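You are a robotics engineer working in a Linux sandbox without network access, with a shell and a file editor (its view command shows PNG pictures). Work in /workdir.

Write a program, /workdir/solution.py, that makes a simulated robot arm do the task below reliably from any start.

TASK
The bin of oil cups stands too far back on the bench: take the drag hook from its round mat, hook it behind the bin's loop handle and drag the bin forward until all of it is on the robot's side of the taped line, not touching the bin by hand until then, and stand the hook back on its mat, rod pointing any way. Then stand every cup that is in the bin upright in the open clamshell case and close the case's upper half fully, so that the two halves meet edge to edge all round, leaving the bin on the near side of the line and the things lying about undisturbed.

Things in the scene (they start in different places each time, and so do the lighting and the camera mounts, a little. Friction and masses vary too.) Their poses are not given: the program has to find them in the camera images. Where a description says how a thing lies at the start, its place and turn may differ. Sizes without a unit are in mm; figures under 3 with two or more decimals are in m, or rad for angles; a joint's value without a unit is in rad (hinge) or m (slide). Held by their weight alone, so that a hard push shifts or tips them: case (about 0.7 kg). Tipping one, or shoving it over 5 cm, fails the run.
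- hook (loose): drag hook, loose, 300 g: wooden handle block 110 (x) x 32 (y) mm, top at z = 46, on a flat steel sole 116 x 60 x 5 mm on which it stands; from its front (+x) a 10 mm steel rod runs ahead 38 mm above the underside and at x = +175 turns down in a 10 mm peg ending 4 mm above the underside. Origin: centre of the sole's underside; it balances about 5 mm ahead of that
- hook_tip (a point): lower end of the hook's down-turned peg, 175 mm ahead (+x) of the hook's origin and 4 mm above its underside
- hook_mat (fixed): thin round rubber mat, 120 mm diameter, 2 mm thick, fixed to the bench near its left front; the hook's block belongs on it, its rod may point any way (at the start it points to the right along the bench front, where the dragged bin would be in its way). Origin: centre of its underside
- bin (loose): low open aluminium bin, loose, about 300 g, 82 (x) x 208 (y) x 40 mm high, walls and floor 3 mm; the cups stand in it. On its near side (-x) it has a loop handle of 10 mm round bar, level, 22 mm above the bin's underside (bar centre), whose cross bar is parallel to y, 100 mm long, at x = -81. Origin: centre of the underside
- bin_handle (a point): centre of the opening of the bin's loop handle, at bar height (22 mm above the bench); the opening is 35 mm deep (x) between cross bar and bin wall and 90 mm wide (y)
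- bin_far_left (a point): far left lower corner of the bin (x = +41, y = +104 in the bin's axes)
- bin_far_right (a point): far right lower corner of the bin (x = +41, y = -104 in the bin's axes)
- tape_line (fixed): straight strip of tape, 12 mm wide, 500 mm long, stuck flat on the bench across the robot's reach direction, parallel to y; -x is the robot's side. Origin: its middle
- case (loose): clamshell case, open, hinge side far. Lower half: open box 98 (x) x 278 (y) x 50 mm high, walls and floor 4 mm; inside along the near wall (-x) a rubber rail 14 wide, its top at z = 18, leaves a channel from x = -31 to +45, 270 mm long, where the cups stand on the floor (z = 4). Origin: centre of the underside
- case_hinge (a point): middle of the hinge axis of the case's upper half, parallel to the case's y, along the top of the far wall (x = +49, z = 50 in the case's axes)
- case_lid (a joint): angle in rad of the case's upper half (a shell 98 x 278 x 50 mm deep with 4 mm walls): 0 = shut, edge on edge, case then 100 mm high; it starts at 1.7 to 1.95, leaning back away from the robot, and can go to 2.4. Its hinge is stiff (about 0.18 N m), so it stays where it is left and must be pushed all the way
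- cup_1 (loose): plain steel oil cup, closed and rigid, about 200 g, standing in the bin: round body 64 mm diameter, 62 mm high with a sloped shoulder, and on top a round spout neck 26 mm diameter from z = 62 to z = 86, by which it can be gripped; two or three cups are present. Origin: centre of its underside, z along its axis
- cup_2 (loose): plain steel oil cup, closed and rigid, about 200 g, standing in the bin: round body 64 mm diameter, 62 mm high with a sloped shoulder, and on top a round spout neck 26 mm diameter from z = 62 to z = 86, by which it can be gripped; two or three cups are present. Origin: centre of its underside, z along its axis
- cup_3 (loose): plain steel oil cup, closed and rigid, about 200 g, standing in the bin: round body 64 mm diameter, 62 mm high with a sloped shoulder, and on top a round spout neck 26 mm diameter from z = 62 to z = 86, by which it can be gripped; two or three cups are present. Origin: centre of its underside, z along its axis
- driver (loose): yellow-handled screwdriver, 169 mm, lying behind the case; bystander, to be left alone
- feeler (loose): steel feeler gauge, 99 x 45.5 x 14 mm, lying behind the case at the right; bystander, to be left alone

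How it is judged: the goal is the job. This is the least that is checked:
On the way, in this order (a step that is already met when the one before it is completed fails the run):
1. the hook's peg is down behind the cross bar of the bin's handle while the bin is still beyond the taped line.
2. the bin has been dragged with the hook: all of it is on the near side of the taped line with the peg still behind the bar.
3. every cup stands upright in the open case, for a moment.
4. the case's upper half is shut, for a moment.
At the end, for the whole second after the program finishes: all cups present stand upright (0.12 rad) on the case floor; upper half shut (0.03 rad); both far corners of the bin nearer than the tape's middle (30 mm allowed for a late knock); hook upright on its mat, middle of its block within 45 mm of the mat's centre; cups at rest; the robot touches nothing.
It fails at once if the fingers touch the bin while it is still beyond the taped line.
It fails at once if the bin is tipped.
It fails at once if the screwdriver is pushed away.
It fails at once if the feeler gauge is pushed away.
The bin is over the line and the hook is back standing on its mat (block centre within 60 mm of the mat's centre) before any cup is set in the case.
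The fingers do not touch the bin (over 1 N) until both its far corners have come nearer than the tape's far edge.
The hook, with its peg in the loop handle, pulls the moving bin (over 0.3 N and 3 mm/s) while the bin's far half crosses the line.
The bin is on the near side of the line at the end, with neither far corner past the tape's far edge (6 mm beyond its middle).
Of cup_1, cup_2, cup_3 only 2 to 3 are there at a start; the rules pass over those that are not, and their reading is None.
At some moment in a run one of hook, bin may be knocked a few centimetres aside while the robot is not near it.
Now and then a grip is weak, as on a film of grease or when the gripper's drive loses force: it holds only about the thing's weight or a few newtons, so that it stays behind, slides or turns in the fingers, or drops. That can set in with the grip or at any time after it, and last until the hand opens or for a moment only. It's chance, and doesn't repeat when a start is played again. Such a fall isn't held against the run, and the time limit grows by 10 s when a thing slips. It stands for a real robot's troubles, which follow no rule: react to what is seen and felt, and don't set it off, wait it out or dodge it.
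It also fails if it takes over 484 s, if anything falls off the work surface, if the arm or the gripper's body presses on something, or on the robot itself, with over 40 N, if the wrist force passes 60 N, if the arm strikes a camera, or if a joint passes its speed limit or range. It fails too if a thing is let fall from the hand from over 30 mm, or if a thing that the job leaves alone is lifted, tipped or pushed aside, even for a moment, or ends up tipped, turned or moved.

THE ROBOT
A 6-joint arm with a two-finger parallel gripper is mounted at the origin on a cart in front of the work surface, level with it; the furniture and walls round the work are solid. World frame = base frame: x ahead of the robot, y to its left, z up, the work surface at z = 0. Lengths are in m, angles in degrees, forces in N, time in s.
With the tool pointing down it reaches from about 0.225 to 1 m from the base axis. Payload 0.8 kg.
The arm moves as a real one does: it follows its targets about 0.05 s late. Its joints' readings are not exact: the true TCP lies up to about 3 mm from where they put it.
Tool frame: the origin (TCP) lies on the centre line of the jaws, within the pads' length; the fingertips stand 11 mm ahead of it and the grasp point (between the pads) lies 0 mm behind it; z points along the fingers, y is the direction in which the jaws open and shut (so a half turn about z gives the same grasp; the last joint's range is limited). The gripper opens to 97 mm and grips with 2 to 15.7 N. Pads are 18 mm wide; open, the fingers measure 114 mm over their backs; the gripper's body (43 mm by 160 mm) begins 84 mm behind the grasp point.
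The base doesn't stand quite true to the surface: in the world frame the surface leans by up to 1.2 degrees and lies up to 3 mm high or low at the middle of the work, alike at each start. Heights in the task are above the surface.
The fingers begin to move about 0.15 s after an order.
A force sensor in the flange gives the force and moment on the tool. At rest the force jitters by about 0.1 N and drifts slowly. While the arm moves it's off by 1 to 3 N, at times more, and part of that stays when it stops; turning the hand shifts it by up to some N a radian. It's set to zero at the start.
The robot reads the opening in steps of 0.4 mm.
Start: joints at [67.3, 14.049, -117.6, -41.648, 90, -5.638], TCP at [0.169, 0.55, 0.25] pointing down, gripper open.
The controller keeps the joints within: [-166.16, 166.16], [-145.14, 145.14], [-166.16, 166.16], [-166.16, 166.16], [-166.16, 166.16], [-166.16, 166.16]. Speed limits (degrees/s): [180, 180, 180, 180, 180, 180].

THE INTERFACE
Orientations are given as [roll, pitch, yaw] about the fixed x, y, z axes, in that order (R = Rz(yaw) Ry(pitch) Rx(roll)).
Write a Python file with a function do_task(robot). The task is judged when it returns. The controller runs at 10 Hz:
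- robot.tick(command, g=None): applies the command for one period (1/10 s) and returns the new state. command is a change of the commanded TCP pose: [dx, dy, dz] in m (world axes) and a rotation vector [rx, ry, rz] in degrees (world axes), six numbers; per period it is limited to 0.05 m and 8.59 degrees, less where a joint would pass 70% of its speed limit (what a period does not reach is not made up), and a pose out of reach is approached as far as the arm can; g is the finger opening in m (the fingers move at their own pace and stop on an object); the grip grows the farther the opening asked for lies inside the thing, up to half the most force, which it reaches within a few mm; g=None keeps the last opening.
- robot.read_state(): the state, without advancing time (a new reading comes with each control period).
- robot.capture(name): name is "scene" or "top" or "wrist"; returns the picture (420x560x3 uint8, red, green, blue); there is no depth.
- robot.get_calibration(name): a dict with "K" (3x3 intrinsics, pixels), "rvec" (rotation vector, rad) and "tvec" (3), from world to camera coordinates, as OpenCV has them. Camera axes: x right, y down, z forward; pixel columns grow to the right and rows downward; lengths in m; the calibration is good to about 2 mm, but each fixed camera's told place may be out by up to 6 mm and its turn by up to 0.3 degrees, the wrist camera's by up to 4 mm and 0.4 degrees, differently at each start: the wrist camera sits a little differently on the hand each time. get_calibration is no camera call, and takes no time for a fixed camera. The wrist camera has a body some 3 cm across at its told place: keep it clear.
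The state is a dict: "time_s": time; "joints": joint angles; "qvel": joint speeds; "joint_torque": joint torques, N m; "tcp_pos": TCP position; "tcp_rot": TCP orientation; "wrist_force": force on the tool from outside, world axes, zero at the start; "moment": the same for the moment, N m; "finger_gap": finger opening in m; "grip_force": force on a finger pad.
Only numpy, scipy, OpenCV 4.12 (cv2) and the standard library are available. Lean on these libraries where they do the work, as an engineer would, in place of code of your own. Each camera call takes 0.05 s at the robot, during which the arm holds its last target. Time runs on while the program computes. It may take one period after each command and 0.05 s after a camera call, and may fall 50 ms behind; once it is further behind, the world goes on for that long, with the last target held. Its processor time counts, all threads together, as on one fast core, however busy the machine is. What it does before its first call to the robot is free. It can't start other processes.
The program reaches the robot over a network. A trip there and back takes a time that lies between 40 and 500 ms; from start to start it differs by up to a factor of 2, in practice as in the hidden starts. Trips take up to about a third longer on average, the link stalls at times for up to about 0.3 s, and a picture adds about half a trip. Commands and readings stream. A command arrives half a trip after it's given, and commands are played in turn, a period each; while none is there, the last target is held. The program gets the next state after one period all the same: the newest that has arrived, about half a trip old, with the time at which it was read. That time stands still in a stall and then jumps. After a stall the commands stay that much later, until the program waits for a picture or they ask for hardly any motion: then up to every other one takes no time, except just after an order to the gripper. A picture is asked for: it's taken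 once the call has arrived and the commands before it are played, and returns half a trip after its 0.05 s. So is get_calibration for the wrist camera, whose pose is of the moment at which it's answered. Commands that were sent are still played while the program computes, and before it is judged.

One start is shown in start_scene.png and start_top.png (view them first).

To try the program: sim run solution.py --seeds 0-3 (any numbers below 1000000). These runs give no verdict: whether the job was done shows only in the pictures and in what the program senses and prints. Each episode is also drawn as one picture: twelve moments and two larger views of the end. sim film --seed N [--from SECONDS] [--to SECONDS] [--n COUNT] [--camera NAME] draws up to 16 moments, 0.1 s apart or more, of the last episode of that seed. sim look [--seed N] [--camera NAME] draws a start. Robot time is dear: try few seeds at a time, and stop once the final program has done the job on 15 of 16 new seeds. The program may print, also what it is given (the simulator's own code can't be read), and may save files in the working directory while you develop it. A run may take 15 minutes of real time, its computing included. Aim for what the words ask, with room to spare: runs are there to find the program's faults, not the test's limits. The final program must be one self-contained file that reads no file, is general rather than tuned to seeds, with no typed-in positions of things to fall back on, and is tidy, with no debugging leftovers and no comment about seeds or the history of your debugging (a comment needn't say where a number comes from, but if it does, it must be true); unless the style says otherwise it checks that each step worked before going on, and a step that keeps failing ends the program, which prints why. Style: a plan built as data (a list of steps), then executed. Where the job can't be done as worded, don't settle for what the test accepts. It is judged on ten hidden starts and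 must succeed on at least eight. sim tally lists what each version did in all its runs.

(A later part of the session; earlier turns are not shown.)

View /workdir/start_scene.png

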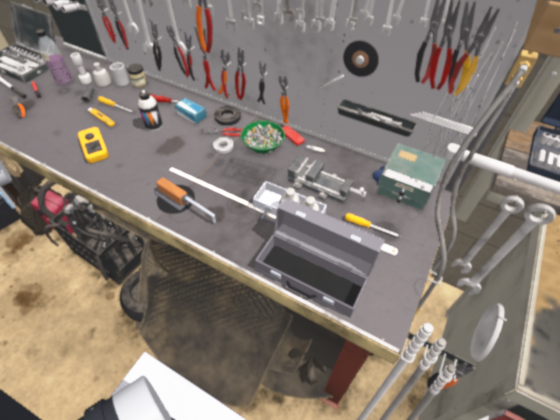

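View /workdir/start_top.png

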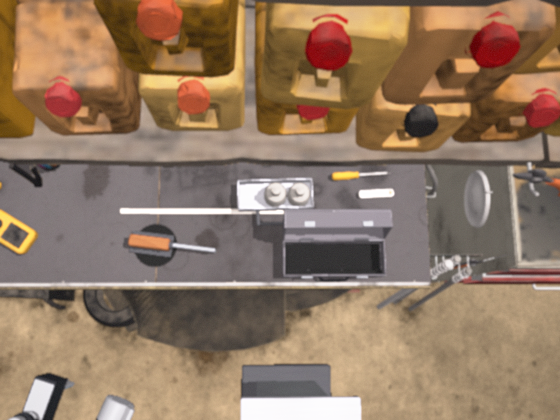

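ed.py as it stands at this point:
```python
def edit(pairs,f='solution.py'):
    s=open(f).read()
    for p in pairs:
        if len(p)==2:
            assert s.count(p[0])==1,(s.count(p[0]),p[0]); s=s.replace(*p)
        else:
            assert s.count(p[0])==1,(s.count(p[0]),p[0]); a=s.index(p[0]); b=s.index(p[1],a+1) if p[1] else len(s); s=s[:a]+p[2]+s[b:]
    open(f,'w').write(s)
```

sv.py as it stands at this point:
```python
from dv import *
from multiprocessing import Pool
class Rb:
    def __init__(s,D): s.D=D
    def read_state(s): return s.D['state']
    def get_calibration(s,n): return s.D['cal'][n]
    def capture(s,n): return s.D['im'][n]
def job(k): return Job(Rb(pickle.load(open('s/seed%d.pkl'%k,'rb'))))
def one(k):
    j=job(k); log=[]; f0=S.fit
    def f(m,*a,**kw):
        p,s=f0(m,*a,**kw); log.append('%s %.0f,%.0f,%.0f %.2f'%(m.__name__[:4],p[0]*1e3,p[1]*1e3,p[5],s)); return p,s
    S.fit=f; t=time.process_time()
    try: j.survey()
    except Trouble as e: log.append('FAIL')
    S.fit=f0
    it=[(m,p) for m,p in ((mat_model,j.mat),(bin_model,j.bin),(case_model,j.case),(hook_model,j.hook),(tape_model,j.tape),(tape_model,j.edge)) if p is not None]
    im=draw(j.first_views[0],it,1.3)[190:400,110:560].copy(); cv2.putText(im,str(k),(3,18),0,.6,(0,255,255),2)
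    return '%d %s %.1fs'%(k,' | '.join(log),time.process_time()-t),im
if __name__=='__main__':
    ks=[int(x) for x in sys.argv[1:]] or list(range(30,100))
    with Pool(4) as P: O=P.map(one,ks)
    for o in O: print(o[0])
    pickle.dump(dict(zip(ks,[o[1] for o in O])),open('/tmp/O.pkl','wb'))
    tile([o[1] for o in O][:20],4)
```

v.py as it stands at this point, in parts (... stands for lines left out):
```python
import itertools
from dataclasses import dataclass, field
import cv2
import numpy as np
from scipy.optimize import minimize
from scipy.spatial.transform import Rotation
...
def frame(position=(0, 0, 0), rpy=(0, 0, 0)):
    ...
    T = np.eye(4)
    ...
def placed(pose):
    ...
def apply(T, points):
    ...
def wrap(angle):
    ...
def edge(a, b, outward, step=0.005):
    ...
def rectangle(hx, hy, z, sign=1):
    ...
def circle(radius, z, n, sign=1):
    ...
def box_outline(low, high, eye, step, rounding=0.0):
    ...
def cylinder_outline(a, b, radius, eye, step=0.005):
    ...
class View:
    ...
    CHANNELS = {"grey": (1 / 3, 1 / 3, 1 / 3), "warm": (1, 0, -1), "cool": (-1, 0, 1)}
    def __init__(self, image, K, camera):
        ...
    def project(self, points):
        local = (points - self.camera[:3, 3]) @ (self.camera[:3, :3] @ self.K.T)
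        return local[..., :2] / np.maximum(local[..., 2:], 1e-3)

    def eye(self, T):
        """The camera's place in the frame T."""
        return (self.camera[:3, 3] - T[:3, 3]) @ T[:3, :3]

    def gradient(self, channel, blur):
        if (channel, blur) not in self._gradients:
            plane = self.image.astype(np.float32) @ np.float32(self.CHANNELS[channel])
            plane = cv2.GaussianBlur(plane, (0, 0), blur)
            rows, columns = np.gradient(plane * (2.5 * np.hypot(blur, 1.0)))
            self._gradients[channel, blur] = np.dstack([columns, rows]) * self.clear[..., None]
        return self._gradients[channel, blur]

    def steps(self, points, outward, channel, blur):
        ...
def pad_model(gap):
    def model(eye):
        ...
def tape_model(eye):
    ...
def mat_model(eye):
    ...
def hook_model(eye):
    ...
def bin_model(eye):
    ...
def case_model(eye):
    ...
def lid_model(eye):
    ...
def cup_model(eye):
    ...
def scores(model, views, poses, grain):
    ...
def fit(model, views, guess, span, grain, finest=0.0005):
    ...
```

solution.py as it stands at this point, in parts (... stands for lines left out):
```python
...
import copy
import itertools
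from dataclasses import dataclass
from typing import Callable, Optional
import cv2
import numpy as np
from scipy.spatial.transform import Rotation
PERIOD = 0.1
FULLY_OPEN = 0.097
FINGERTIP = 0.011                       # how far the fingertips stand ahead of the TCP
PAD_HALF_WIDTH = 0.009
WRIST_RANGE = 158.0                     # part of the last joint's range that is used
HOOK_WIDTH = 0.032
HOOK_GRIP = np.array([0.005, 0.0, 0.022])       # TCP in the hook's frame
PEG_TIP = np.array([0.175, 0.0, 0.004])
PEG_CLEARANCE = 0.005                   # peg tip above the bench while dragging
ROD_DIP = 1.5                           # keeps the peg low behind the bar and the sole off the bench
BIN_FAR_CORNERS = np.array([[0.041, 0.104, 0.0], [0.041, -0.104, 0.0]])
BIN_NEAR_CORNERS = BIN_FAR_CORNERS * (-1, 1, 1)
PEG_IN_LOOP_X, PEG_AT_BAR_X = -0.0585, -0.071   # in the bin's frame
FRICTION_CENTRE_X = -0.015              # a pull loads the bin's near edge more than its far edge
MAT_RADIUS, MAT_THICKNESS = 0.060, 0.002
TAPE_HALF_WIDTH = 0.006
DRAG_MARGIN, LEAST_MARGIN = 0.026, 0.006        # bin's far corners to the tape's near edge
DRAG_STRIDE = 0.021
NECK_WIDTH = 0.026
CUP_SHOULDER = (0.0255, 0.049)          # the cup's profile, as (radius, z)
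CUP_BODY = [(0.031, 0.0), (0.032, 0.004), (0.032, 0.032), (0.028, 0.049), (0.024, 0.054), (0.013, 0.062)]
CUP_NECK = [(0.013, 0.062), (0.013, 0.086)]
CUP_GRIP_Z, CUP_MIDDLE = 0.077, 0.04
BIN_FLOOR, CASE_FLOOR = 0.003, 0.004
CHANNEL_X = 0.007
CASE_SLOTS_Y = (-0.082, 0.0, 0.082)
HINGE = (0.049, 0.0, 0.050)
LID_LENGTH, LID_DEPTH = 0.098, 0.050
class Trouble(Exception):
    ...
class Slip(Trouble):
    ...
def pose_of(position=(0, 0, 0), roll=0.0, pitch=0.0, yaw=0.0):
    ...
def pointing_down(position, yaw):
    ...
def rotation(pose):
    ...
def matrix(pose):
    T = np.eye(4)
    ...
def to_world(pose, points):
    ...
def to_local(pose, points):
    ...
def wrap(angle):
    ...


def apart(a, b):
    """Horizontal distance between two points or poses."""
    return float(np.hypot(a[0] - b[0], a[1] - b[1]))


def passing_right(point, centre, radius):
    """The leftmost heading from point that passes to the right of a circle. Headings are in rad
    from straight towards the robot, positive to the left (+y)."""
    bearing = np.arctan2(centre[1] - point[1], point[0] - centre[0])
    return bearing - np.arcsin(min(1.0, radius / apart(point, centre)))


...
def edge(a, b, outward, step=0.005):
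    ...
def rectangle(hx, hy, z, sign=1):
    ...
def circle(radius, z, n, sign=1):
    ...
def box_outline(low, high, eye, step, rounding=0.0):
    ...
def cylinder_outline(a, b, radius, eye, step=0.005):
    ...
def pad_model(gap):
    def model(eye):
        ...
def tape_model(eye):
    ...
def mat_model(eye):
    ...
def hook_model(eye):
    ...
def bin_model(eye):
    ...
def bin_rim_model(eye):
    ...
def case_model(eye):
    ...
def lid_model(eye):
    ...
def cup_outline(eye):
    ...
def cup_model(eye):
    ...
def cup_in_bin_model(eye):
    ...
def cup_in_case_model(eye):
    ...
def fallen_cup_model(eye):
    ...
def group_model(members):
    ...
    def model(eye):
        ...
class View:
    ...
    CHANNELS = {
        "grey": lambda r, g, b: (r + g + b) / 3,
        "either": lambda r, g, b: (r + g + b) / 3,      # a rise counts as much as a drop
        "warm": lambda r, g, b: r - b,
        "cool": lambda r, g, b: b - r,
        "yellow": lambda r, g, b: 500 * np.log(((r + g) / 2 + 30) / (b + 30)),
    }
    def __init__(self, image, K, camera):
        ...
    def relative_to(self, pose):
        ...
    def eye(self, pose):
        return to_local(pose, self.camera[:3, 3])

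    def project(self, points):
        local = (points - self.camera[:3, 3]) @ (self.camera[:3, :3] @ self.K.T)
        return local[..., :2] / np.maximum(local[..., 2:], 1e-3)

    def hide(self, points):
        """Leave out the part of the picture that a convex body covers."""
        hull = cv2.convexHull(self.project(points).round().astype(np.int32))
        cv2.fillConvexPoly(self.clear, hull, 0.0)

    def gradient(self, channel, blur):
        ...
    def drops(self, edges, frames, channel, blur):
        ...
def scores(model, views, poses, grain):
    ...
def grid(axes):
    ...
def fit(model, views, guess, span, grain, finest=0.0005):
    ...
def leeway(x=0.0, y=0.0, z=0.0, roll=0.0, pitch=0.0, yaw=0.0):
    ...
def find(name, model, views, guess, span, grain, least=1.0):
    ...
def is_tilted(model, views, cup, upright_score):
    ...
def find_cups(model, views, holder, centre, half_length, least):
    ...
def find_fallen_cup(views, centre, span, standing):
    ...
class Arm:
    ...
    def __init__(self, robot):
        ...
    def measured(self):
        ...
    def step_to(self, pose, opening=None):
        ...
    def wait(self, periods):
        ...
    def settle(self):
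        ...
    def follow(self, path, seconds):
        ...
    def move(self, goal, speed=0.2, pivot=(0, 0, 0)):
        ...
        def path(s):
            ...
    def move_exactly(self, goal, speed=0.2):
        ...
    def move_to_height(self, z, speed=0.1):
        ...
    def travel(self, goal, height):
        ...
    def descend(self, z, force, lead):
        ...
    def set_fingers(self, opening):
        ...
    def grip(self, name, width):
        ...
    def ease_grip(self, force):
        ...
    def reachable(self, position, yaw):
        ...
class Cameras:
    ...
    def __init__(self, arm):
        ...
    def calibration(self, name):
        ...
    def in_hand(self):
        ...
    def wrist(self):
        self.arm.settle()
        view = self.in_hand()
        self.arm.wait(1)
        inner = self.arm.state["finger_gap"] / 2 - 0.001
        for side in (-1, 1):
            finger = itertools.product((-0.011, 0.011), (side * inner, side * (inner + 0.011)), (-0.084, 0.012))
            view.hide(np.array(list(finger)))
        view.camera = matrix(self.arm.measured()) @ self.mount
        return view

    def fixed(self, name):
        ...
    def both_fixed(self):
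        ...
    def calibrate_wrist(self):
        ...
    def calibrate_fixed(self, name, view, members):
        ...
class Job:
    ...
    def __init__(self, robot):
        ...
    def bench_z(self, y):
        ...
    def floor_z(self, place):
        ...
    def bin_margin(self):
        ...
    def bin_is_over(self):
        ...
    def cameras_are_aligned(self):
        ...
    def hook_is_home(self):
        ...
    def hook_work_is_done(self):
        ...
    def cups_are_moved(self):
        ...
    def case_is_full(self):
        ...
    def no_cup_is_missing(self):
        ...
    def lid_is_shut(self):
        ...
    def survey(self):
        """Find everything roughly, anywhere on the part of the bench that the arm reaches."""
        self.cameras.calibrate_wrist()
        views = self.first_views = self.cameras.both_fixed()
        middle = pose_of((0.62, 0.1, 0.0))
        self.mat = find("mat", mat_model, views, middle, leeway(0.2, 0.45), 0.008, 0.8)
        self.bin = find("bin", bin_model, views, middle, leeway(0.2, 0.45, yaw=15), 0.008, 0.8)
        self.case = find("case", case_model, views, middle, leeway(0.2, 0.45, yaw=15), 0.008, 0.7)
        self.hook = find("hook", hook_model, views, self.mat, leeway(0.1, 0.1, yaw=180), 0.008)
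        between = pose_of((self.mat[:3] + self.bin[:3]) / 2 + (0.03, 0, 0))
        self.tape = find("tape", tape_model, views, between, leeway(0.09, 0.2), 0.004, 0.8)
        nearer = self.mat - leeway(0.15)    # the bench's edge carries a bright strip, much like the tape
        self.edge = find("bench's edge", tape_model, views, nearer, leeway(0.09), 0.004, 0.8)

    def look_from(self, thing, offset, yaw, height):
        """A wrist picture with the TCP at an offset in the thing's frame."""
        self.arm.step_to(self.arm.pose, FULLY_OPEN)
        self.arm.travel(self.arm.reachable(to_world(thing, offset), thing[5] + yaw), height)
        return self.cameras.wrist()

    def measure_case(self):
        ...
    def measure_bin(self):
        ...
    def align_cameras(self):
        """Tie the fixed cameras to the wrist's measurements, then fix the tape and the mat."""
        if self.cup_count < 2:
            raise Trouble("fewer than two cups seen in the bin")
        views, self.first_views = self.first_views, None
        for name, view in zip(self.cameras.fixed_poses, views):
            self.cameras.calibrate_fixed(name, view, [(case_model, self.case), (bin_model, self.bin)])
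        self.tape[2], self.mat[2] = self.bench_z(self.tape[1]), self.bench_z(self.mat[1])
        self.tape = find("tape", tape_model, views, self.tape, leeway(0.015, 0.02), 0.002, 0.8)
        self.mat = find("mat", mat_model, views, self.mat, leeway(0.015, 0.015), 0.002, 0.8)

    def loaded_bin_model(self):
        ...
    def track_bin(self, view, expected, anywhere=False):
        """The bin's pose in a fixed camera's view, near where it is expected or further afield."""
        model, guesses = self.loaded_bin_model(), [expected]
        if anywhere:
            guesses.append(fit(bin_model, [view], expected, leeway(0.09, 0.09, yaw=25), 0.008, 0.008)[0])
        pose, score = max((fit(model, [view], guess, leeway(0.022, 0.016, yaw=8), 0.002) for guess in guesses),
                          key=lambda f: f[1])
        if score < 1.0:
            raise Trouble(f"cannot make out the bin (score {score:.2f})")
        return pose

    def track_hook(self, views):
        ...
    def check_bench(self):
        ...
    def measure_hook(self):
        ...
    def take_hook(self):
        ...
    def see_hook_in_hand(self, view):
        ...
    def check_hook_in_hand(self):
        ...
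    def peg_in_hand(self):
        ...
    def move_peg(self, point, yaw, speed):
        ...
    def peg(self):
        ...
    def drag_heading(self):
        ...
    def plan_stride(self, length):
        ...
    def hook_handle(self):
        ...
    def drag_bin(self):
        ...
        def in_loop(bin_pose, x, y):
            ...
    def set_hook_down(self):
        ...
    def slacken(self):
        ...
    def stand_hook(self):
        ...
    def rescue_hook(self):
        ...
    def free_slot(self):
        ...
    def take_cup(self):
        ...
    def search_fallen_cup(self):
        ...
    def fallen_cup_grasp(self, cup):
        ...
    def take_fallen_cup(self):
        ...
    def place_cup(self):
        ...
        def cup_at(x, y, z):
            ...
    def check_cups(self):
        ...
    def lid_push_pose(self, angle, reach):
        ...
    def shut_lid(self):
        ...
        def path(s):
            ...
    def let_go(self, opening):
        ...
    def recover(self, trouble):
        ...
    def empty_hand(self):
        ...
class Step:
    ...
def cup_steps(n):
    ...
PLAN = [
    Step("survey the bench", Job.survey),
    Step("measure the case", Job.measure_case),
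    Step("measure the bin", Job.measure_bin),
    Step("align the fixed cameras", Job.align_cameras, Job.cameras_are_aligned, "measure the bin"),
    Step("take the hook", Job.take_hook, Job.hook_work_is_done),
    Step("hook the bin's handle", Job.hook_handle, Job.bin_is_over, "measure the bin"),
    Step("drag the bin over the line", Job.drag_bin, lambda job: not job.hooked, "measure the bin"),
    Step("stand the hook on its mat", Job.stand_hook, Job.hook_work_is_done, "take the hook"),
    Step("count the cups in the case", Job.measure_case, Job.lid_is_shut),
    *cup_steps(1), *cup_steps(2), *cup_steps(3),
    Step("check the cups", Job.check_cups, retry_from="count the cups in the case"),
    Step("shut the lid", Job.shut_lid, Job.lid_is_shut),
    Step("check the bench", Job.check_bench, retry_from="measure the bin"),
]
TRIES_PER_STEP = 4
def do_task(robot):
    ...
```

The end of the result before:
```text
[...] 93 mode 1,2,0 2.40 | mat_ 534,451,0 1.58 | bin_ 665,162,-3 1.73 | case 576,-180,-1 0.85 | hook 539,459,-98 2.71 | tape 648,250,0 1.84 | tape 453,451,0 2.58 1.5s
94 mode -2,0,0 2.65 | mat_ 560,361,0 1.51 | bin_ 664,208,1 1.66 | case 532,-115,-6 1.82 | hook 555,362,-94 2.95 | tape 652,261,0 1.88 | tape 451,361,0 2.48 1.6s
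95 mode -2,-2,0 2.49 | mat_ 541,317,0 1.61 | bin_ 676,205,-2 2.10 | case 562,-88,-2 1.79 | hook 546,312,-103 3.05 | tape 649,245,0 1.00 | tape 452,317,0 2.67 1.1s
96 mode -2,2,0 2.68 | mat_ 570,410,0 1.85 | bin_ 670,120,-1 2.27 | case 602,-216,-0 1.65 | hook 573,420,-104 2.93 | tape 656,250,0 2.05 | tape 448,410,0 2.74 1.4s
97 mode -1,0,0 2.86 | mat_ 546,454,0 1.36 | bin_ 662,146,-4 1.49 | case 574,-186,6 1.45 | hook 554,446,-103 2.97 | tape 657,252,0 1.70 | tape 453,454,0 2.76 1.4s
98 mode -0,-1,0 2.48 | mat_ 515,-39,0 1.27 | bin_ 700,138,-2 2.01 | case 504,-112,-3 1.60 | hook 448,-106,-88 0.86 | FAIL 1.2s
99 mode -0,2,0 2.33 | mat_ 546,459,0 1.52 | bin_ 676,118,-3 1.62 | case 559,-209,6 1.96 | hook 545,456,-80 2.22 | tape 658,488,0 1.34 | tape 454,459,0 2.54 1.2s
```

```bash
cd /workdir && python3 - <<'E'
from ed import edit
edit([
('''        self.mat = find("mat", mat_model, views, middle, leeway(0.2, 0.45), 0.008, 0.8)
''','''        self.hook = find("hook", hook_model, views, middle + leeway(yaw=-90), leeway(0.2, 0.45, yaw=50), 0.008, 1.3)
        self.mat = find("mat", mat_model, views, pose_of(self.hook[:3]), leeway(0.07, 0.07), 0.004, 0.7)
'''),
('''        self.hook = find("hook", hook_model, views, self.mat, leeway(0.1, 0.1, yaw=180), 0.008)
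''',''),
])
E
python3 sv.py > sv.txt; cut -d'|' -f1-3,7 sv.txt | awk '{print}' | sort -k10 -n | head -100 | cut -c1-120 | awk '$9<2.2 || $13<1.2 || /FAIL/'; python3 sv.py 50 53 51 38 83 31 36 54 58 68 65 69 63 67 78 45 93 76 79 30 >/dev/null
```

View /workdir/m.png

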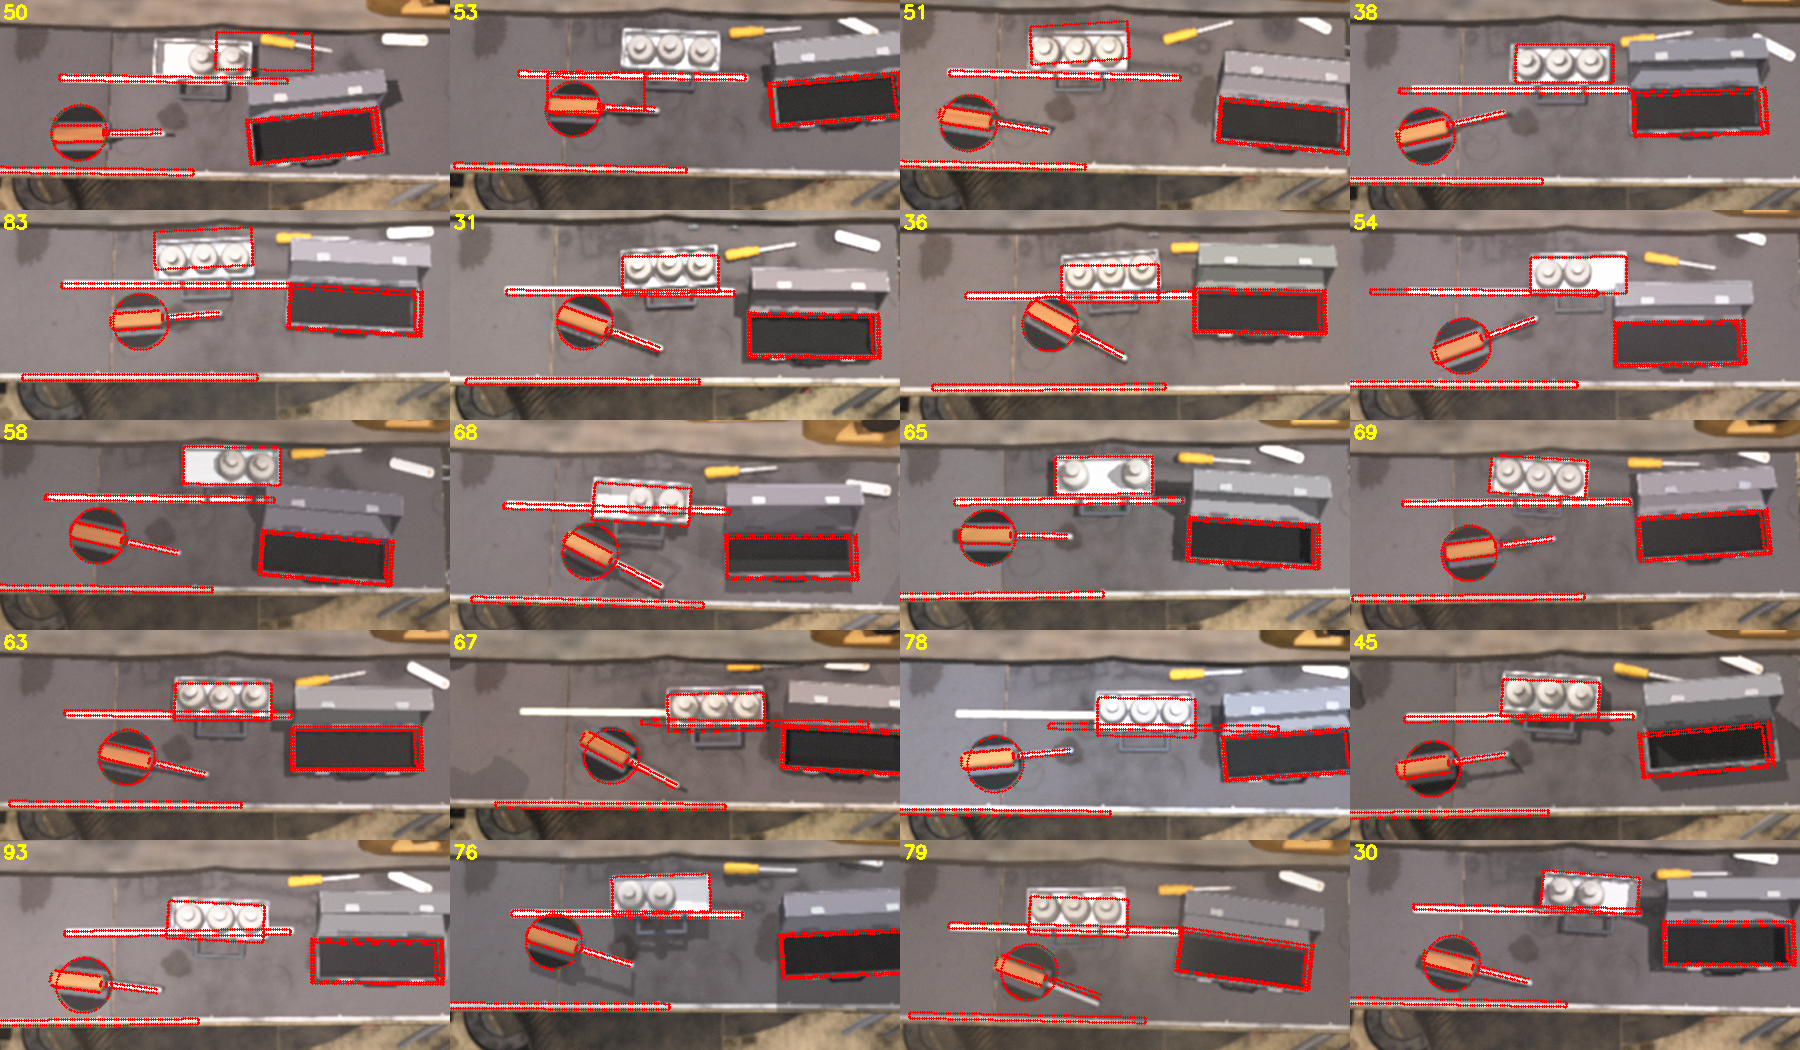

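```bash
cd /workdir && cat > t20.py <<'E'
from sv import *
def one(k):
    j=job(k); V=j.cameras.both_fixed(); mid=pose_of((.62,.1,0)); o=[]
    for g in (.008,.016,.024):
        poses=grid([np.arange(.42,.82,.008),np.arange(-.35,.55,.008),[0],[0],[0],[-8,0,8]])
        v=scores(bin_model,V,poses,g); b=poses[v.argmax()]
        far=np.hypot(*(poses[:,:2]-b[:2]).T*np.array([[1],[.6]]))>.05
        o.append('%.0f,%.0f %.2f/%.2f'%(b[0]*1e3,b[1]*1e3,v.max(),v[far].max()))
    return '%d  '%k+'  |  '.join(o)
with Pool(4) as P:
    for o in P.map(one,range(30,100)): print(o)
E
python3 t20.py
```

```text
30  684,114 1.83/1.41  |  684,106 2.33/1.63  |  684,106 2.62/1.66
31  684,138 1.41/1.19  |  716,146 1.71/1.22  |  708,146 2.08/1.35
32  676,162 1.90/1.36  |  676,170 2.38/1.38  |  676,162 2.64/1.51
33  668,210 1.99/1.25  |  668,210 2.31/1.59  |  668,218 2.48/1.49
34  660,186 1.70/1.22  |  660,178 2.29/1.48  |  660,186 2.43/1.38
35  692,218 1.74/1.20  |  692,218 2.08/1.46  |  676,218 2.43/1.43
36  668,178 1.53/1.38  |  716,186 1.94/1.51  |  700,186 2.07/1.49
37  692,138 1.45/1.17  |  692,138 1.79/1.17  |  684,138 2.11/1.46
38  700,186 1.35/1.14  |  716,178 1.87/1.36  |  700,178 1.89/1.41
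39  716,154 1.79/1.19  |  716,162 1.93/1.57  |  692,162 2.16/1.49
40  676,194 1.97/1.42  |  676,202 2.20/1.97  |  684,202 2.32/1.97
41  668,154 1.90/1.13  |  668,154 2.27/1.55  |  668,154 2.40/1.57
42  676,186 1.95/1.12  |  676,178 2.24/1.64  |  676,178 2.45/1.70
43  700,266 1.94/1.27  |  692,258 2.02/1.44  |  676,258 2.42/1.65
44  700,234 1.78/1.12  |  700,234 2.17/1.63  |  692,234 2.44/1.50
45  692,178 1.70/1.15  |  700,186 2.03/1.40  |  700,186 2.23/1.42
46  676,82 1.93/1.17  |  684,74 2.31/1.46  |  676,82 2.54/1.49
47  708,218 2.08/1.16  |  716,218 2.11/1.39  |  700,218 2.32/1.34
48  684,138 1.85/1.28  |  684,130 2.19/1.53  |  684,138 2.33/1.76
49  644,114 2.07/1.51  |  644,106 2.58/1.78  |  644,114 2.64/1.89
50  708,58 1.38/1.32  |  700,178 1.66/1.42  |  676,194 2.07/1.66
51  692,218 1.37/1.22  |  692,218 1.86/1.45  |  676,226 2.07/1.44
52  692,122 2.06/1.07  |  684,122 2.32/1.63  |  684,122 2.59/1.57
53  612,322 1.93/1.90  |  732,170 1.88/1.78  |  684,162 2.17/1.64
54  692,122 1.74/1.15  |  700,114 2.01/1.29  |  700,122 2.19/1.39
55  660,210 1.77/1.18  |  660,210 2.20/1.74  |  660,210 2.32/1.60
56  684,74 2.26/1.17  |  676,66 2.41/1.59  |  676,74 2.68/1.60
57  668,194 1.86/1.03  |  668,194 2.26/1.50  |  668,194 2.46/1.46
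58  716,98 2.38/1.36  |  716,98 2.49/1.36  |  716,98 2.34/1.44
59  660,194 1.85/1.31  |  660,186 2.21/1.40  |  660,194 2.40/1.52
60  684,178 1.74/1.25  |  692,178 2.03/1.44  |  684,178 2.21/1.35
61  708,82 1.62/1.35  |  732,90 1.93/1.37  |  708,82 2.21/1.47
62  668,226 1.69/1.38  |  676,226 2.33/1.93  |  684,226 2.44/1.79
63  668,146 1.67/1.22  |  676,146 2.22/1.61  |  676,146 2.51/1.49
64  716,218 2.21/1.33  |  716,218 2.45/1.24  |  708,226 2.40/1.38
65  708,178 1.79/1.39  |  700,170 2.18/1.39  |  692,170 2.53/1.54
66  652,234 1.97/1.30  |  652,234 2.34/1.76  |  652,242 2.50/1.79
67  652,66 1.71/1.21  |  660,66 2.14/1.40  |  660,74 2.40/1.42
68  668,202 1.71/1.21  |  668,202 2.27/1.40  |  668,202 2.44/1.62
69  708,202 1.76/1.21  |  700,194 1.81/1.31  |  692,202 2.13/1.47
70  668,114 1.80/1.27  |  660,122 2.46/1.69  |  660,122 2.67/1.83
71  660,90 1.64/1.37  |  668,90 2.00/1.73  |  676,90 2.36/1.54
72  708,202 1.95/1.02  |  716,202 2.08/1.30  |  692,202 2.34/1.28
73  676,186 1.77/1.07  |  676,186 2.14/1.44  |  676,194 2.28/1.66
74  684,146 2.04/1.15  |  684,146 2.30/1.63  |  676,138 2.52/1.76
75  692,138 1.58/1.31  |  684,138 2.10/1.43  |  692,138 2.35/1.55
76  684,186 2.10/1.06  |  684,186 2.35/1.66  |  676,178 2.55/1.66
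77  676,130 2.21/1.12  |  676,130 2.50/1.56  |  676,130 2.76/1.89
78  652,90 1.76/1.21  |  660,90 2.35/1.49  |  660,90 2.51/1.42
79  660,226 1.73/1.27  |  668,226 2.29/1.50  |  676,226 2.49/1.58
80  676,210 2.22/1.06  |  676,202 2.35/1.51  |  676,210 2.55/1.55
81  652,178 2.22/1.20  |  644,170 2.48/1.60  |  644,178 2.64/1.63
82  684,170 1.93/1.31  |  676,170 2.32/1.50  |  676,170 2.56/1.49
83  724,202 1.51/1.02  |  724,202 1.92/1.26  |  708,202 2.07/1.40
84  684,138 2.14/1.12  |  692,138 2.20/1.28  |  692,146 2.33/1.35
85  668,74 1.89/1.53  |  668,74 2.33/1.47  |  668,74 2.48/1.40
86  684,82 1.67/1.17  |  684,82 2.19/1.53  |  676,98 2.41/1.52
87  652,66 2.08/1.11  |  652,66 2.49/1.54  |  652,66 2.64/1.61
88  700,250 1.70/1.13  |  700,250 2.22/1.64  |  684,250 2.37/1.63
89  668,194 2.11/1.33  |  668,194 2.58/1.64  |  668,194 2.65/1.80
90  676,162 1.67/1.15  |  668,162 2.10/1.62  |  668,162 2.31/1.66
91  684,162 2.21/1.27  |  684,170 2.46/2.00  |  684,170 2.57/2.01
92  660,98 1.99/1.28  |  660,90 2.38/1.61  |  660,98 2.48/1.78
93  668,162 1.87/1.08  |  668,154 2.27/1.50  |  668,162 2.42/1.76
94  660,202 1.65/1.31  |  660,202 2.37/1.62  |  660,210 2.58/1.74
95  676,202 1.97/1.20  |  676,202 2.30/1.55  |  676,202 2.49/1.56
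96  668,122 2.03/1.21  |  668,122 2.22/1.37  |  668,122 2.37/1.38
97  660,146 1.55/1.14  |  660,146 2.01/1.58  |  660,154 2.28/1.56
98  700,138 1.87/1.14  |  700,138 2.06/1.43  |  700,138 2.34/1.43
99  676,114 1.82/1.39  |  676,114 2.48/1.75  |  668,114 2.59/1.70
```

```bash
cd /workdir && python3 - <<'E'
from ed import edit
edit([
('    def hide(self, points):','    def gradient(','''    def without(self, bodies):
        """The same view, leaving out what some convex bodies, given by their corners, cover."""
        view = View(self.image, self.K, self.camera)
        for corners in bodies:
            cv2.fillConvexPoly(view.clear, cv2.convexHull(self.project(corners).round().astype(np.int32)), 0.0)
        return view

'''),
('''        for side in (-1, 1):
            finger = itertools.product((-0.011, 0.011), (side * inner, side * (inner + 0.011)), (-0.084, 0.012))
            view.hide(np.array(list(finger)))
''','''        view = view.without([box_corners((-0.011, side * inner, -0.084), (0.011, side * (inner + 0.011), 0.012))
                             for side in (-1, 1)])
'''),
('def passing_right(','''def box_corners(low, high):
    return np.array(list(itertools.product(*zip(low, high))))


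def passing_right('''),
('''        self.bin = find("bin", bin_model, views, middle, leeway(0.2, 0.45, yaw=15), 0.008, 0.8)
''','''        blob, _ = fit(bin_model, views, middle, leeway(0.2, 0.45), 0.024, 0.024)
        self.bin = find("bin", bin_model, views, blob, leeway(0.035, 0.035, yaw=15), 0.008, 0.8)
'''),
('''        self.tape = find("tape", tape_model, views, between, leeway(0.09, 0.2), 0.004, 0.8)
''','''        self.tape = self.find_tape(views, between, leeway(0.09, 0.2))
'''),
('''        self.tape = find("tape", tape_model, views, self.tape, leeway(0.015, 0.02), 0.002, 0.8)
''','''        self.tape = self.find_tape(views, self.tape, leeway(0.02, 0.04))
'''),
('    def look_from(','''    def find_tape(self, views, guess, span):
        """The bright sides of the bin and the case are left out, as they could pass for the tape."""
        bodies = [to_world(self.bin, box_corners((-0.06, -0.11, 0.0), (0.06, 0.11, 0.09))),
                  to_world(self.case, box_corners((-0.06, -0.145, 0.0), (0.14, 0.145, 0.15)))]
        return find("tape", tape_model, [view.without(bodies) for view in views], guess, span, 0.004, 0.4)

    def look_from('''),
('''            guesses.append(fit(bin_model, [view], expected, leeway(0.09, 0.09, yaw=25), 0.008, 0.008)[0])
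''','''            guesses += [fit(bin_model, [view], expected, leeway(0.09, 0.09, yaw=25), grain, 0.008)[0]
                        for grain in (0.008, 0.016)]
'''),
])
E
python3 sv.py > sv.txt; cut -d'|' -f1- sv.txt | sed 's/mode[^|]*|//' ; python3 sv.py 50 53 51 38 83 31 36 54 58 68 65 69 63 67 78 45 93 76 79 95 >/dev/null
```

View /workdir/m.png

```text
30  hook 534,406,-103 2.15 | mat_ 534,406,0 1.36 | bin_ 692,100,0 2.54 | bin_ 688,110,-3 1.67 | case 584,-188,1 1.59 | tape 657,251,0 0.88 | tape 450,406,0 1.59 2.4s
31  hook 580,328,-110 2.80 | mat_ 584,329,0 1.53 | bin_ 692,148,0 1.97 | bin_ 682,142,1 1.36 | case 552,-164,-1 1.24 | tape 651,258,0 1.23 | tape 454,329,0 2.38 2.1s
32  hook 558,366,-98 2.90 | mat_ 550,371,0 1.51 | bin_ 668,172,0 2.57 | bin_ 672,160,1 1.73 | case 564,-109,-3 1.19 | tape 660,266,0 1.22 | tape 450,371,0 2.82 1.4s
33  hook 553,380,-93 3.00 | mat_ 557,392,0 1.62 | bin_ 668,220,0 2.47 | bin_ 671,214,-1 1.97 | case 520,-58,-4 1.47 | tape 653,254,0 0.97 | tape 452,392,0 2.82 1.6s
34  hook 572,416,-98 2.86 | mat_ 573,406,0 1.64 | bin_ 668,196,0 2.29 | bin_ 664,178,-4 1.78 | case 522,-104,2 1.30 | tape 655,252,0 1.10 | tape 449,406,0 2.80 1.8s
35  hook 554,384,-116 2.70 | mat_ 560,396,0 1.39 | bin_ 668,220,0 2.36 | bin_ 690,218,2 1.87 | case 552,-128,6 1.44 | tape 645,256,0 1.29 | tape 450,396,0 2.63 2.0s
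36  hook 595,305,-119 2.94 | mat_ 587,314,0 1.67 | bin_ 716,196,0 1.88 | bin_ 694,182,4 1.48 | case 606,-135,-1 1.33 | tape 652,254,0 0.75 | tape 450,314,0 1.97 1.8s
37  hook 598,361,-112 3.03 | mat_ 601,354,0 1.92 | bin_ 692,148,0 1.98 | bin_ 688,135,-0 1.44 | case 561,-142,3 1.36 | tape 657,258,0 1.20 | tape 454,354,0 2.85 2.0s
38  hook 554,467,-77 2.74 | mat_ 548,467,0 1.57 | bin_ 716,172,0 1.77 | bin_ 700,172,0 1.12 | case 594,-113,1 0.91 | tape 646,258,0 1.36 | tape 453,467,0 2.67 2.4s
39  hook 570,350,-83 2.61 | mat_ 573,356,0 1.53 | bin_ 692,148,0 2.00 | bin_ 713,158,3 1.98 | case 576,-111,-3 1.46 | tape 662,253,0 1.18 | tape 456,356,0 2.34 2.4s
40  hook 583,320,-126 2.71 | mat_ 593,325,0 1.20 | bin_ 692,220,0 2.15 | bin_ 676,194,0 1.84 | case 589,-162,-6 1.14 | tape 652,242,0 0.56 | tape 445,325,0 1.07 2.0s
41  hook 542,449,-79 2.36 | mat_ 542,446,0 1.60 | bin_ 668,148,0 2.35 | bin_ 668,157,-2 1.63 | case 614,-199,4 1.27 | tape 650,250,0 1.29 | tape 450,446,0 2.11 1.9s
42  hook 554,362,-105 3.06 | mat_ 546,362,0 1.78 | bin_ 668,172,0 2.34 | bin_ 680,186,2 2.12 | case 620,-97,2 1.50 | tape 662,254,0 1.14 | tape 453,362,0 2.88 1.9s
43  hook 537,457,-95 2.39 | mat_ 539,459,0 1.60 | bin_ 692,268,0 2.24 | bin_ 701,262,-1 1.74 | case 577,-122,5 1.86 | tape 648,258,0 1.11 | tape 453,459,0 2.16 1.9s
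44  hook 558,460,-82 2.90 | mat_ 548,455,0 1.62 | bin_ 692,220,0 2.32 | bin_ 703,235,-3 2.04 | case 538,-128,6 1.52 | tape 664,260,0 1.32 | tape 457,455,0 2.82 1.7s
45  hook 550,447,-82 2.27 | mat_ 550,436,0 1.21 | bin_ 692,196,0 2.15 | bin_ 691,180,-3 1.67 | case 578,-149,4 0.86 | tape 658,263,0 0.88 | tape 452,436,0 1.51 1.9s
46  hook 584,346,-90 2.87 | mat_ 590,341,0 1.63 | bin_ 668,76,0 2.45 | bin_ 679,80,-1 2.05 | case 521,-204,2 1.28 | tape 648,250,0 1.48 | tape 451,341,0 2.71 2.1s
47  hook 558,397,-117 3.16 | mat_ 549,396,0 1.68 | bin_ 692,220,0 2.29 | bin_ 707,218,1 1.94 | case 566,-80,-6 1.36 | tape 651,261,0 1.58 | tape 453,396,0 2.69 1.9s
48  hook 604,295,-109 2.98 | mat_ 606,301,0 1.58 | bin_ 692,148,0 2.19 | bin_ 690,134,-5 1.93 | case 616,-204,3 1.54 | tape 660,245,0 1.17 | tape 452,301,0 2.83 1.9s
49  hook 557,362,-109 2.88 | mat_ 550,354,0 1.60 | bin_ 644,100,0 2.57 | bin_ 646,102,3 1.73 | case 606,-182,1 1.29 | tape 646,267,0 1.62 | tape 451,354,0 2.67 1.9s
50  hook 524,447,-88 2.62 | mat_ 529,453,0 1.42 | bin_ 668,196,0 1.92 | bin_ 690,190,-2 1.37 | case 526,-51,6 1.31 | tape 650,253,0 1.03 | tape 446,453,0 2.44 1.8s
51  hook 544,452,-98 3.02 | mat_ 537,452,0 1.82 | bin_ 668,220,0 1.94 | bin_ 678,218,0 1.29 | case 540,-216,-4 1.33 | tape 645,253,0 1.57 | tape 448,452,0 2.73 1.8s
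52  hook 577,350,-104 3.07 | mat_ 581,337,0 1.69 | bin_ 692,124,0 2.52 | bin_ 695,124,0 1.78 | case 512,-200,-8 1.39 | tape 661,247,0 1.61 | tape 452,337,0 2.71 1.5s
53  hook 582,368,-92 2.76 | mat_ 579,374,0 1.46 | bin_ 692,172,0 2.03 | bin_ 707,163,-1 2.05 | case 604,-189,6 1.40 | tape 654,251,0 1.66 | tape 451,374,0 2.73 2.1s
54  hook 531,378,-69 3.00 | mat_ 537,372,0 1.78 | bin_ 692,124,0 2.13 | bin_ 687,122,1 1.71 | case 542,-94,1 1.20 | tape 656,254,0 1.51 | tape 454,372,0 2.80 1.8s
55  hook 530,388,-88 2.87 | mat_ 531,396,0 1.88 | bin_ 668,220,0 2.30 | bin_ 664,214,-1 2.11 | case 520,-82,-4 1.69 | tape 652,255,0 1.04 | tape 446,396,0 2.76 2.0s
56  hook 590,384,-78 2.49 | mat_ 597,376,0 1.87 | bin_ 668,76,0 2.59 | bin_ 684,73,-2 2.16 | case 522,-204,3 1.42 | tape 656,252,0 1.53 | tape 456,376,0 2.80 2.0s
57  hook 548,420,-110 2.87 | mat_ 538,419,0 1.66 | bin_ 668,196,0 2.43 | bin_ 667,192,-2 1.82 | case 548,-142,-2 1.16 | tape 648,251,0 1.23 | tape 452,419,0 2.39 1.7s
58  hook 563,382,-102 3.02 | mat_ 565,386,0 1.64 | bin_ 716,100,0 2.34 | bin_ 716,100,0 2.28 | case 520,-102,-4 1.25 | tape 648,253,0 2.49 | tape 451,386,0 2.67 1.9s
59  hook 545,336,-112 3.00 | mat_ 542,328,0 1.65 | bin_ 668,196,0 2.32 | bin_ 660,192,-3 1.85 | case 560,-110,-2 1.55 | tape 644,252,0 1.18 | tape 446,328,0 2.79 2.0s
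60  hook 576,322,-110 2.86 | mat_ 567,320,0 1.40 | bin_ 692,172,0 2.05 | bin_ 686,176,-2 1.86 | case 578,-106,7 1.48 | tape 657,252,0 1.16 | tape 454,320,0 2.54 2.4s
61  hook 600,392,-121 3.18 | mat_ 599,398,0 1.85 | bin_ 716,76,0 2.10 | bin_ 710,85,3 1.92 | case 560,-190,3 1.82 | tape 664,255,0 1.75 | tape 453,398,0 2.79 2.3s
62  hook 518,398,-85 2.09 | mat_ 520,406,0 1.63 | bin_ 692,220,0 2.28 | bin_ 682,227,3 1.50 | case 529,-199,-3 1.49 | tape 656,246,0 1.02 | tape 450,406,0 1.71 2.2s
63  hook 549,355,-103 1.82 | mat_ 549,357,0 1.12 | bin_ 668,148,0 2.46 | bin_ 665,148,0 1.35 | case 566,-138,0 1.03 | tape 642,247,0 0.58 | tape 446,357,0 0.98 2.1s
64  hook 572,348,-100 2.08 | mat_ 578,341,0 1.34 | bin_ 716,220,0 2.41 | bin_ 715,215,0 1.88 | case 564,-164,-2 0.95 | tape 644,255,0 1.23 | tape 448,341,0 1.27 2.0s
65  hook 578,427,-92 2.88 | mat_ 576,429,0 1.42 | bin_ 692,172,0 2.47 | bin_ 704,176,0 2.02 | case 556,-140,-4 1.68 | tape 655,257,0 1.49 | tape 452,429,0 2.75 1.5s
66  hook 544,346,-111 3.10 | mat_ 538,350,0 1.73 | bin_ 644,244,0 2.49 | bin_ 652,231,-2 2.02 | case 532,-132,2 1.80 | tape 652,252,0 1.21 | tape 446,350,0 2.83 1.4s
67  hook 572,305,-117 2.55 | mat_ 560,296,0 1.30 | bin_ 668,76,0 2.32 | bin_ 653,68,1 1.52 | case 574,-212,-3 1.07 | tape 655,256,0 0.93 | tape 451,296,0 1.67 1.5s
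68  hook 567,316,-116 2.84 | mat_ 566,317,0 1.03 | bin_ 668,196,0 2.38 | bin_ 668,206,-2 1.61 | case 562,-116,1 0.92 | tape 664,261,0 1.06 | tape 457,317,0 2.40 1.5s
69  hook 550,346,-83 2.95 | mat_ 544,355,0 1.57 | bin_ 692,196,0 1.98 | bin_ 705,202,-4 2.09 | case 575,-150,3 1.72 | tape 654,253,0 1.78 | tape 448,355,0 2.80 2.2s
70  hook 612,316,-117 2.93 | mat_ 620,316,0 1.60 | bin_ 668,124,0 2.62 | bin_ 674,118,-4 1.98 | case 566,-203,6 1.78 | tape 655,265,0 0.88 | tape 452,316,0 2.33 2.3s
71  hook 566,403,-79 2.01 | mat_ 560,394,0 1.35 | bin_ 668,76,0 2.20 | bin_ 664,88,-1 1.59 | case 548,-202,1 1.16 | tape 646,257,0 0.65 | tape 452,394,0 1.11 2.3s
72  hook 552,355,-105 2.21 | mat_ 551,354,0 1.13 | bin_ 692,196,0 2.33 | bin_ 707,198,0 1.81 | case 538,-120,-6 1.11 | tape 652,257,0 1.34 | tape 453,354,0 1.77 1.6s
73  hook 544,334,-110 3.07 | mat_ 542,345,0 1.51 | bin_ 668,196,0 2.18 | bin_ 675,189,3 1.82 | case 583,-203,6 1.41 | tape 644,248,0 1.61 | tape 449,345,0 2.82 1.7s
74  hook 551,402,-100 2.99 | mat_ 541,395,0 1.70 | bin_ 668,148,0 2.41 | bin_ 686,146,-2 2.08 | case 577,-210,2 1.52 | tape 651,245,0 1.71 | tape 449,395,0 2.61 1.9s
75  hook 527,409,-71 2.26 | mat_ 536,400,0 1.42 | bin_ 692,148,0 2.23 | bin_ 690,135,3 1.70 | case 601,-201,2 1.49 | tape 656,248,0 0.94 | tape 451,400,0 1.96 2.2s
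76  hook 588,411,-107 2.96 | mat_ 590,415,0 1.74 | bin_ 668,172,0 2.32 | bin_ 688,184,2 1.97 | case 564,-208,3 0.89 | tape 652,258,0 1.68 | tape 452,415,0 2.77 2.2s
77  hook 556,374,-88 3.00 | mat_ 557,366,0 1.66 | bin_ 668,124,0 2.74 | bin_ 674,128,0 1.91 | case 565,-187,-2 1.33 | tape 653,255,0 1.50 | tape 452,366,0 2.70 1.8s
78  hook 560,421,-84 2.08 | mat_ 552,412,0 1.23 | bin_ 668,100,0 2.46 | bin_ 652,88,-0 1.53 | case 577,-213,4 1.23 | tape 660,255,0 0.68 | tape 449,412,0 1.16 1.6s
79  hook 548,340,-107 1.69 | mat_ 550,328,0 1.14 | bin_ 668,220,0 2.45 | bin_ 664,225,-0 1.52 | case 583,-126,-7 0.97 | tape 646,257,0 0.80 | tape 451,328,0 1.16 2.0s
80  hook 526,456,-90 2.70 | mat_ 529,451,0 1.67 | bin_ 668,196,0 2.43 | bin_ 674,209,-2 2.27 | case 515,-180,2 1.30 | tape 644,255,0 1.29 | tape 446,451,0 2.40 2.0s
81  hook 534,446,-84 2.72 | mat_ 525,444,0 1.27 | bin_ 644,172,0 2.65 | bin_ 651,177,-1 2.17 | case 599,-116,1 1.51 | tape 644,252,0 1.19 | tape 443,444,0 2.42 1.9s
82  hook 559,433,-81 3.01 | mat_ 564,441,0 1.89 | bin_ 668,172,0 2.46 | bin_ 682,170,2 2.14 | case 554,-116,6 1.84 | tape 656,255,0 1.22 | tape 447,441,0 2.77 1.9s
83  hook 576,341,-86 2.87 | mat_ 576,338,0 1.41 | bin_ 716,196,0 1.94 | bin_ 728,203,3 1.21 | case 596,-116,-4 0.95 | tape 654,260,0 2.30 | tape 456,338,0 2.65 2.0s
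84  hook 529,302,-106 2.38 | mat_ 532,305,0 1.12 | bin_ 692,148,0 2.29 | bin_ 684,140,2 2.27 | case 562,-206,5 1.25 | tape 654,247,0 1.11 | tape 449,305,0 2.13 2.0s
85  hook 576,382,-85 2.55 | mat_ 567,371,0 1.45 | bin_ 668,76,0 2.48 | bin_ 668,75,2 1.82 | case 559,-196,0 1.55 | tape 661,258,0 1.68 | tape 455,371,0 2.74 1.8s
86  hook 582,326,-110 2.62 | mat_ 578,316,0 1.23 | bin_ 668,100,0 2.28 | bin_ 684,84,3 1.36 | case 512,-152,-1 1.24 | tape 656,258,0 1.42 | tape 449,316,0 2.19 1.4s
87  hook 536,406,-93 3.09 | mat_ 541,396,0 1.71 | bin_ 644,76,0 2.50 | bin_ 656,64,-4 2.26 | case 530,-196,-0 1.71 | tape 646,250,0 1.88 | tape 449,396,0 2.84 1.5s
88  hook 555,356,-98 2.98 | mat_ 556,348,0 1.73 | bin_ 692,268,0 2.20 | bin_ 696,255,-2 2.05 | case 618,-136,2 1.54 | tape 654,262,0 1.52 | tape 457,348,0 2.83 1.8s
89  hook 545,409,-109 3.11 | mat_ 545,399,0 1.89 | bin_ 668,196,0 2.65 | bin_ 670,200,2 1.85 | case 572,-83,-7 1.48 | tape 659,256,0 1.12 | tape 451,399,0 2.82 1.7s
90  hook 557,334,-104 2.89 | mat_ 552,330,0 1.33 | bin_ 668,172,0 2.26 | bin_ 678,161,-2 1.66 | case 527,-215,-1 1.54 | tape 652,250,0 1.64 | tape 456,330,0 2.34 1.9s
91  hook 599,322,-105 3.06 | mat_ 596,318,0 1.80 | bin_ 692,172,0 2.53 | bin_ 689,164,-1 1.80 | case 579,-171,-3 1.03 | tape 657,257,0 1.58 | tape 447,318,0 2.73 1.4s
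92  hook 550,357,-87 2.85 | mat_ 548,356,0 1.47 | bin_ 668,100,0 2.41 | bin_ 664,98,2 2.11 | case 501,-206,-3 1.67 | tape 656,263,0 1.55 | tape 448,356,0 2.67 2.0s
93  hook 539,459,-98 2.71 | mat_ 534,451,0 1.58 | bin_ 668,172,0 2.33 | bin_ 665,163,-3 1.73 | case 576,-180,-1 0.85 | tape 648,248,0 1.29 | tape 453,451,0 2.58 1.9s
94  hook 555,362,-94 2.95 | mat_ 560,361,0 1.51 | bin_ 668,220,0 2.42 | bin_ 664,208,1 1.66 | case 532,-115,-6 1.82 | tape 650,268,0 1.26 | tape 451,361,0 2.48 1.5s
95  hook 546,312,-103 3.05 | mat_ 541,317,0 1.61 | bin_ 668,196,0 2.43 | bin_ 676,205,-2 2.10 | case 562,-88,-2 1.79 | tape 654,249,0 0.99 | tape 452,317,0 2.67 2.2s
96  hook 573,420,-104 2.93 | mat_ 570,410,0 1.85 | bin_ 668,124,0 2.36 | bin_ 670,120,-1 2.27 | case 602,-216,-0 1.65 | tape 653,250,0 1.60 | tape 448,410,0 2.74 2.0s
97  hook 554,447,-103 2.97 | mat_ 546,455,0 1.36 | bin_ 668,148,0 2.22 | bin_ 662,146,-4 1.49 | case 574,-186,6 1.45 | tape 658,251,0 1.56 | tape 453,455,0 2.76 2.1s
98  hook 546,331,-109 3.09 | mat_ 546,330,0 1.50 | bin_ 692,148,0 2.19 | bin_ 700,138,-2 2.01 | case 504,-112,-3 1.60 | tape 651,256,0 1.47 | tape 451,330,0 2.80 2.2s
99  hook 545,456,-80 2.22 | mat_ 546,459,0 1.52 | bin_ 668,124,0 2.56 | bin_ 676,118,-3 1.62 | case 559,-209,6 1.96 | tape 658,257,0 1.32 | tape 454,459,0 2.54 2.2s
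```

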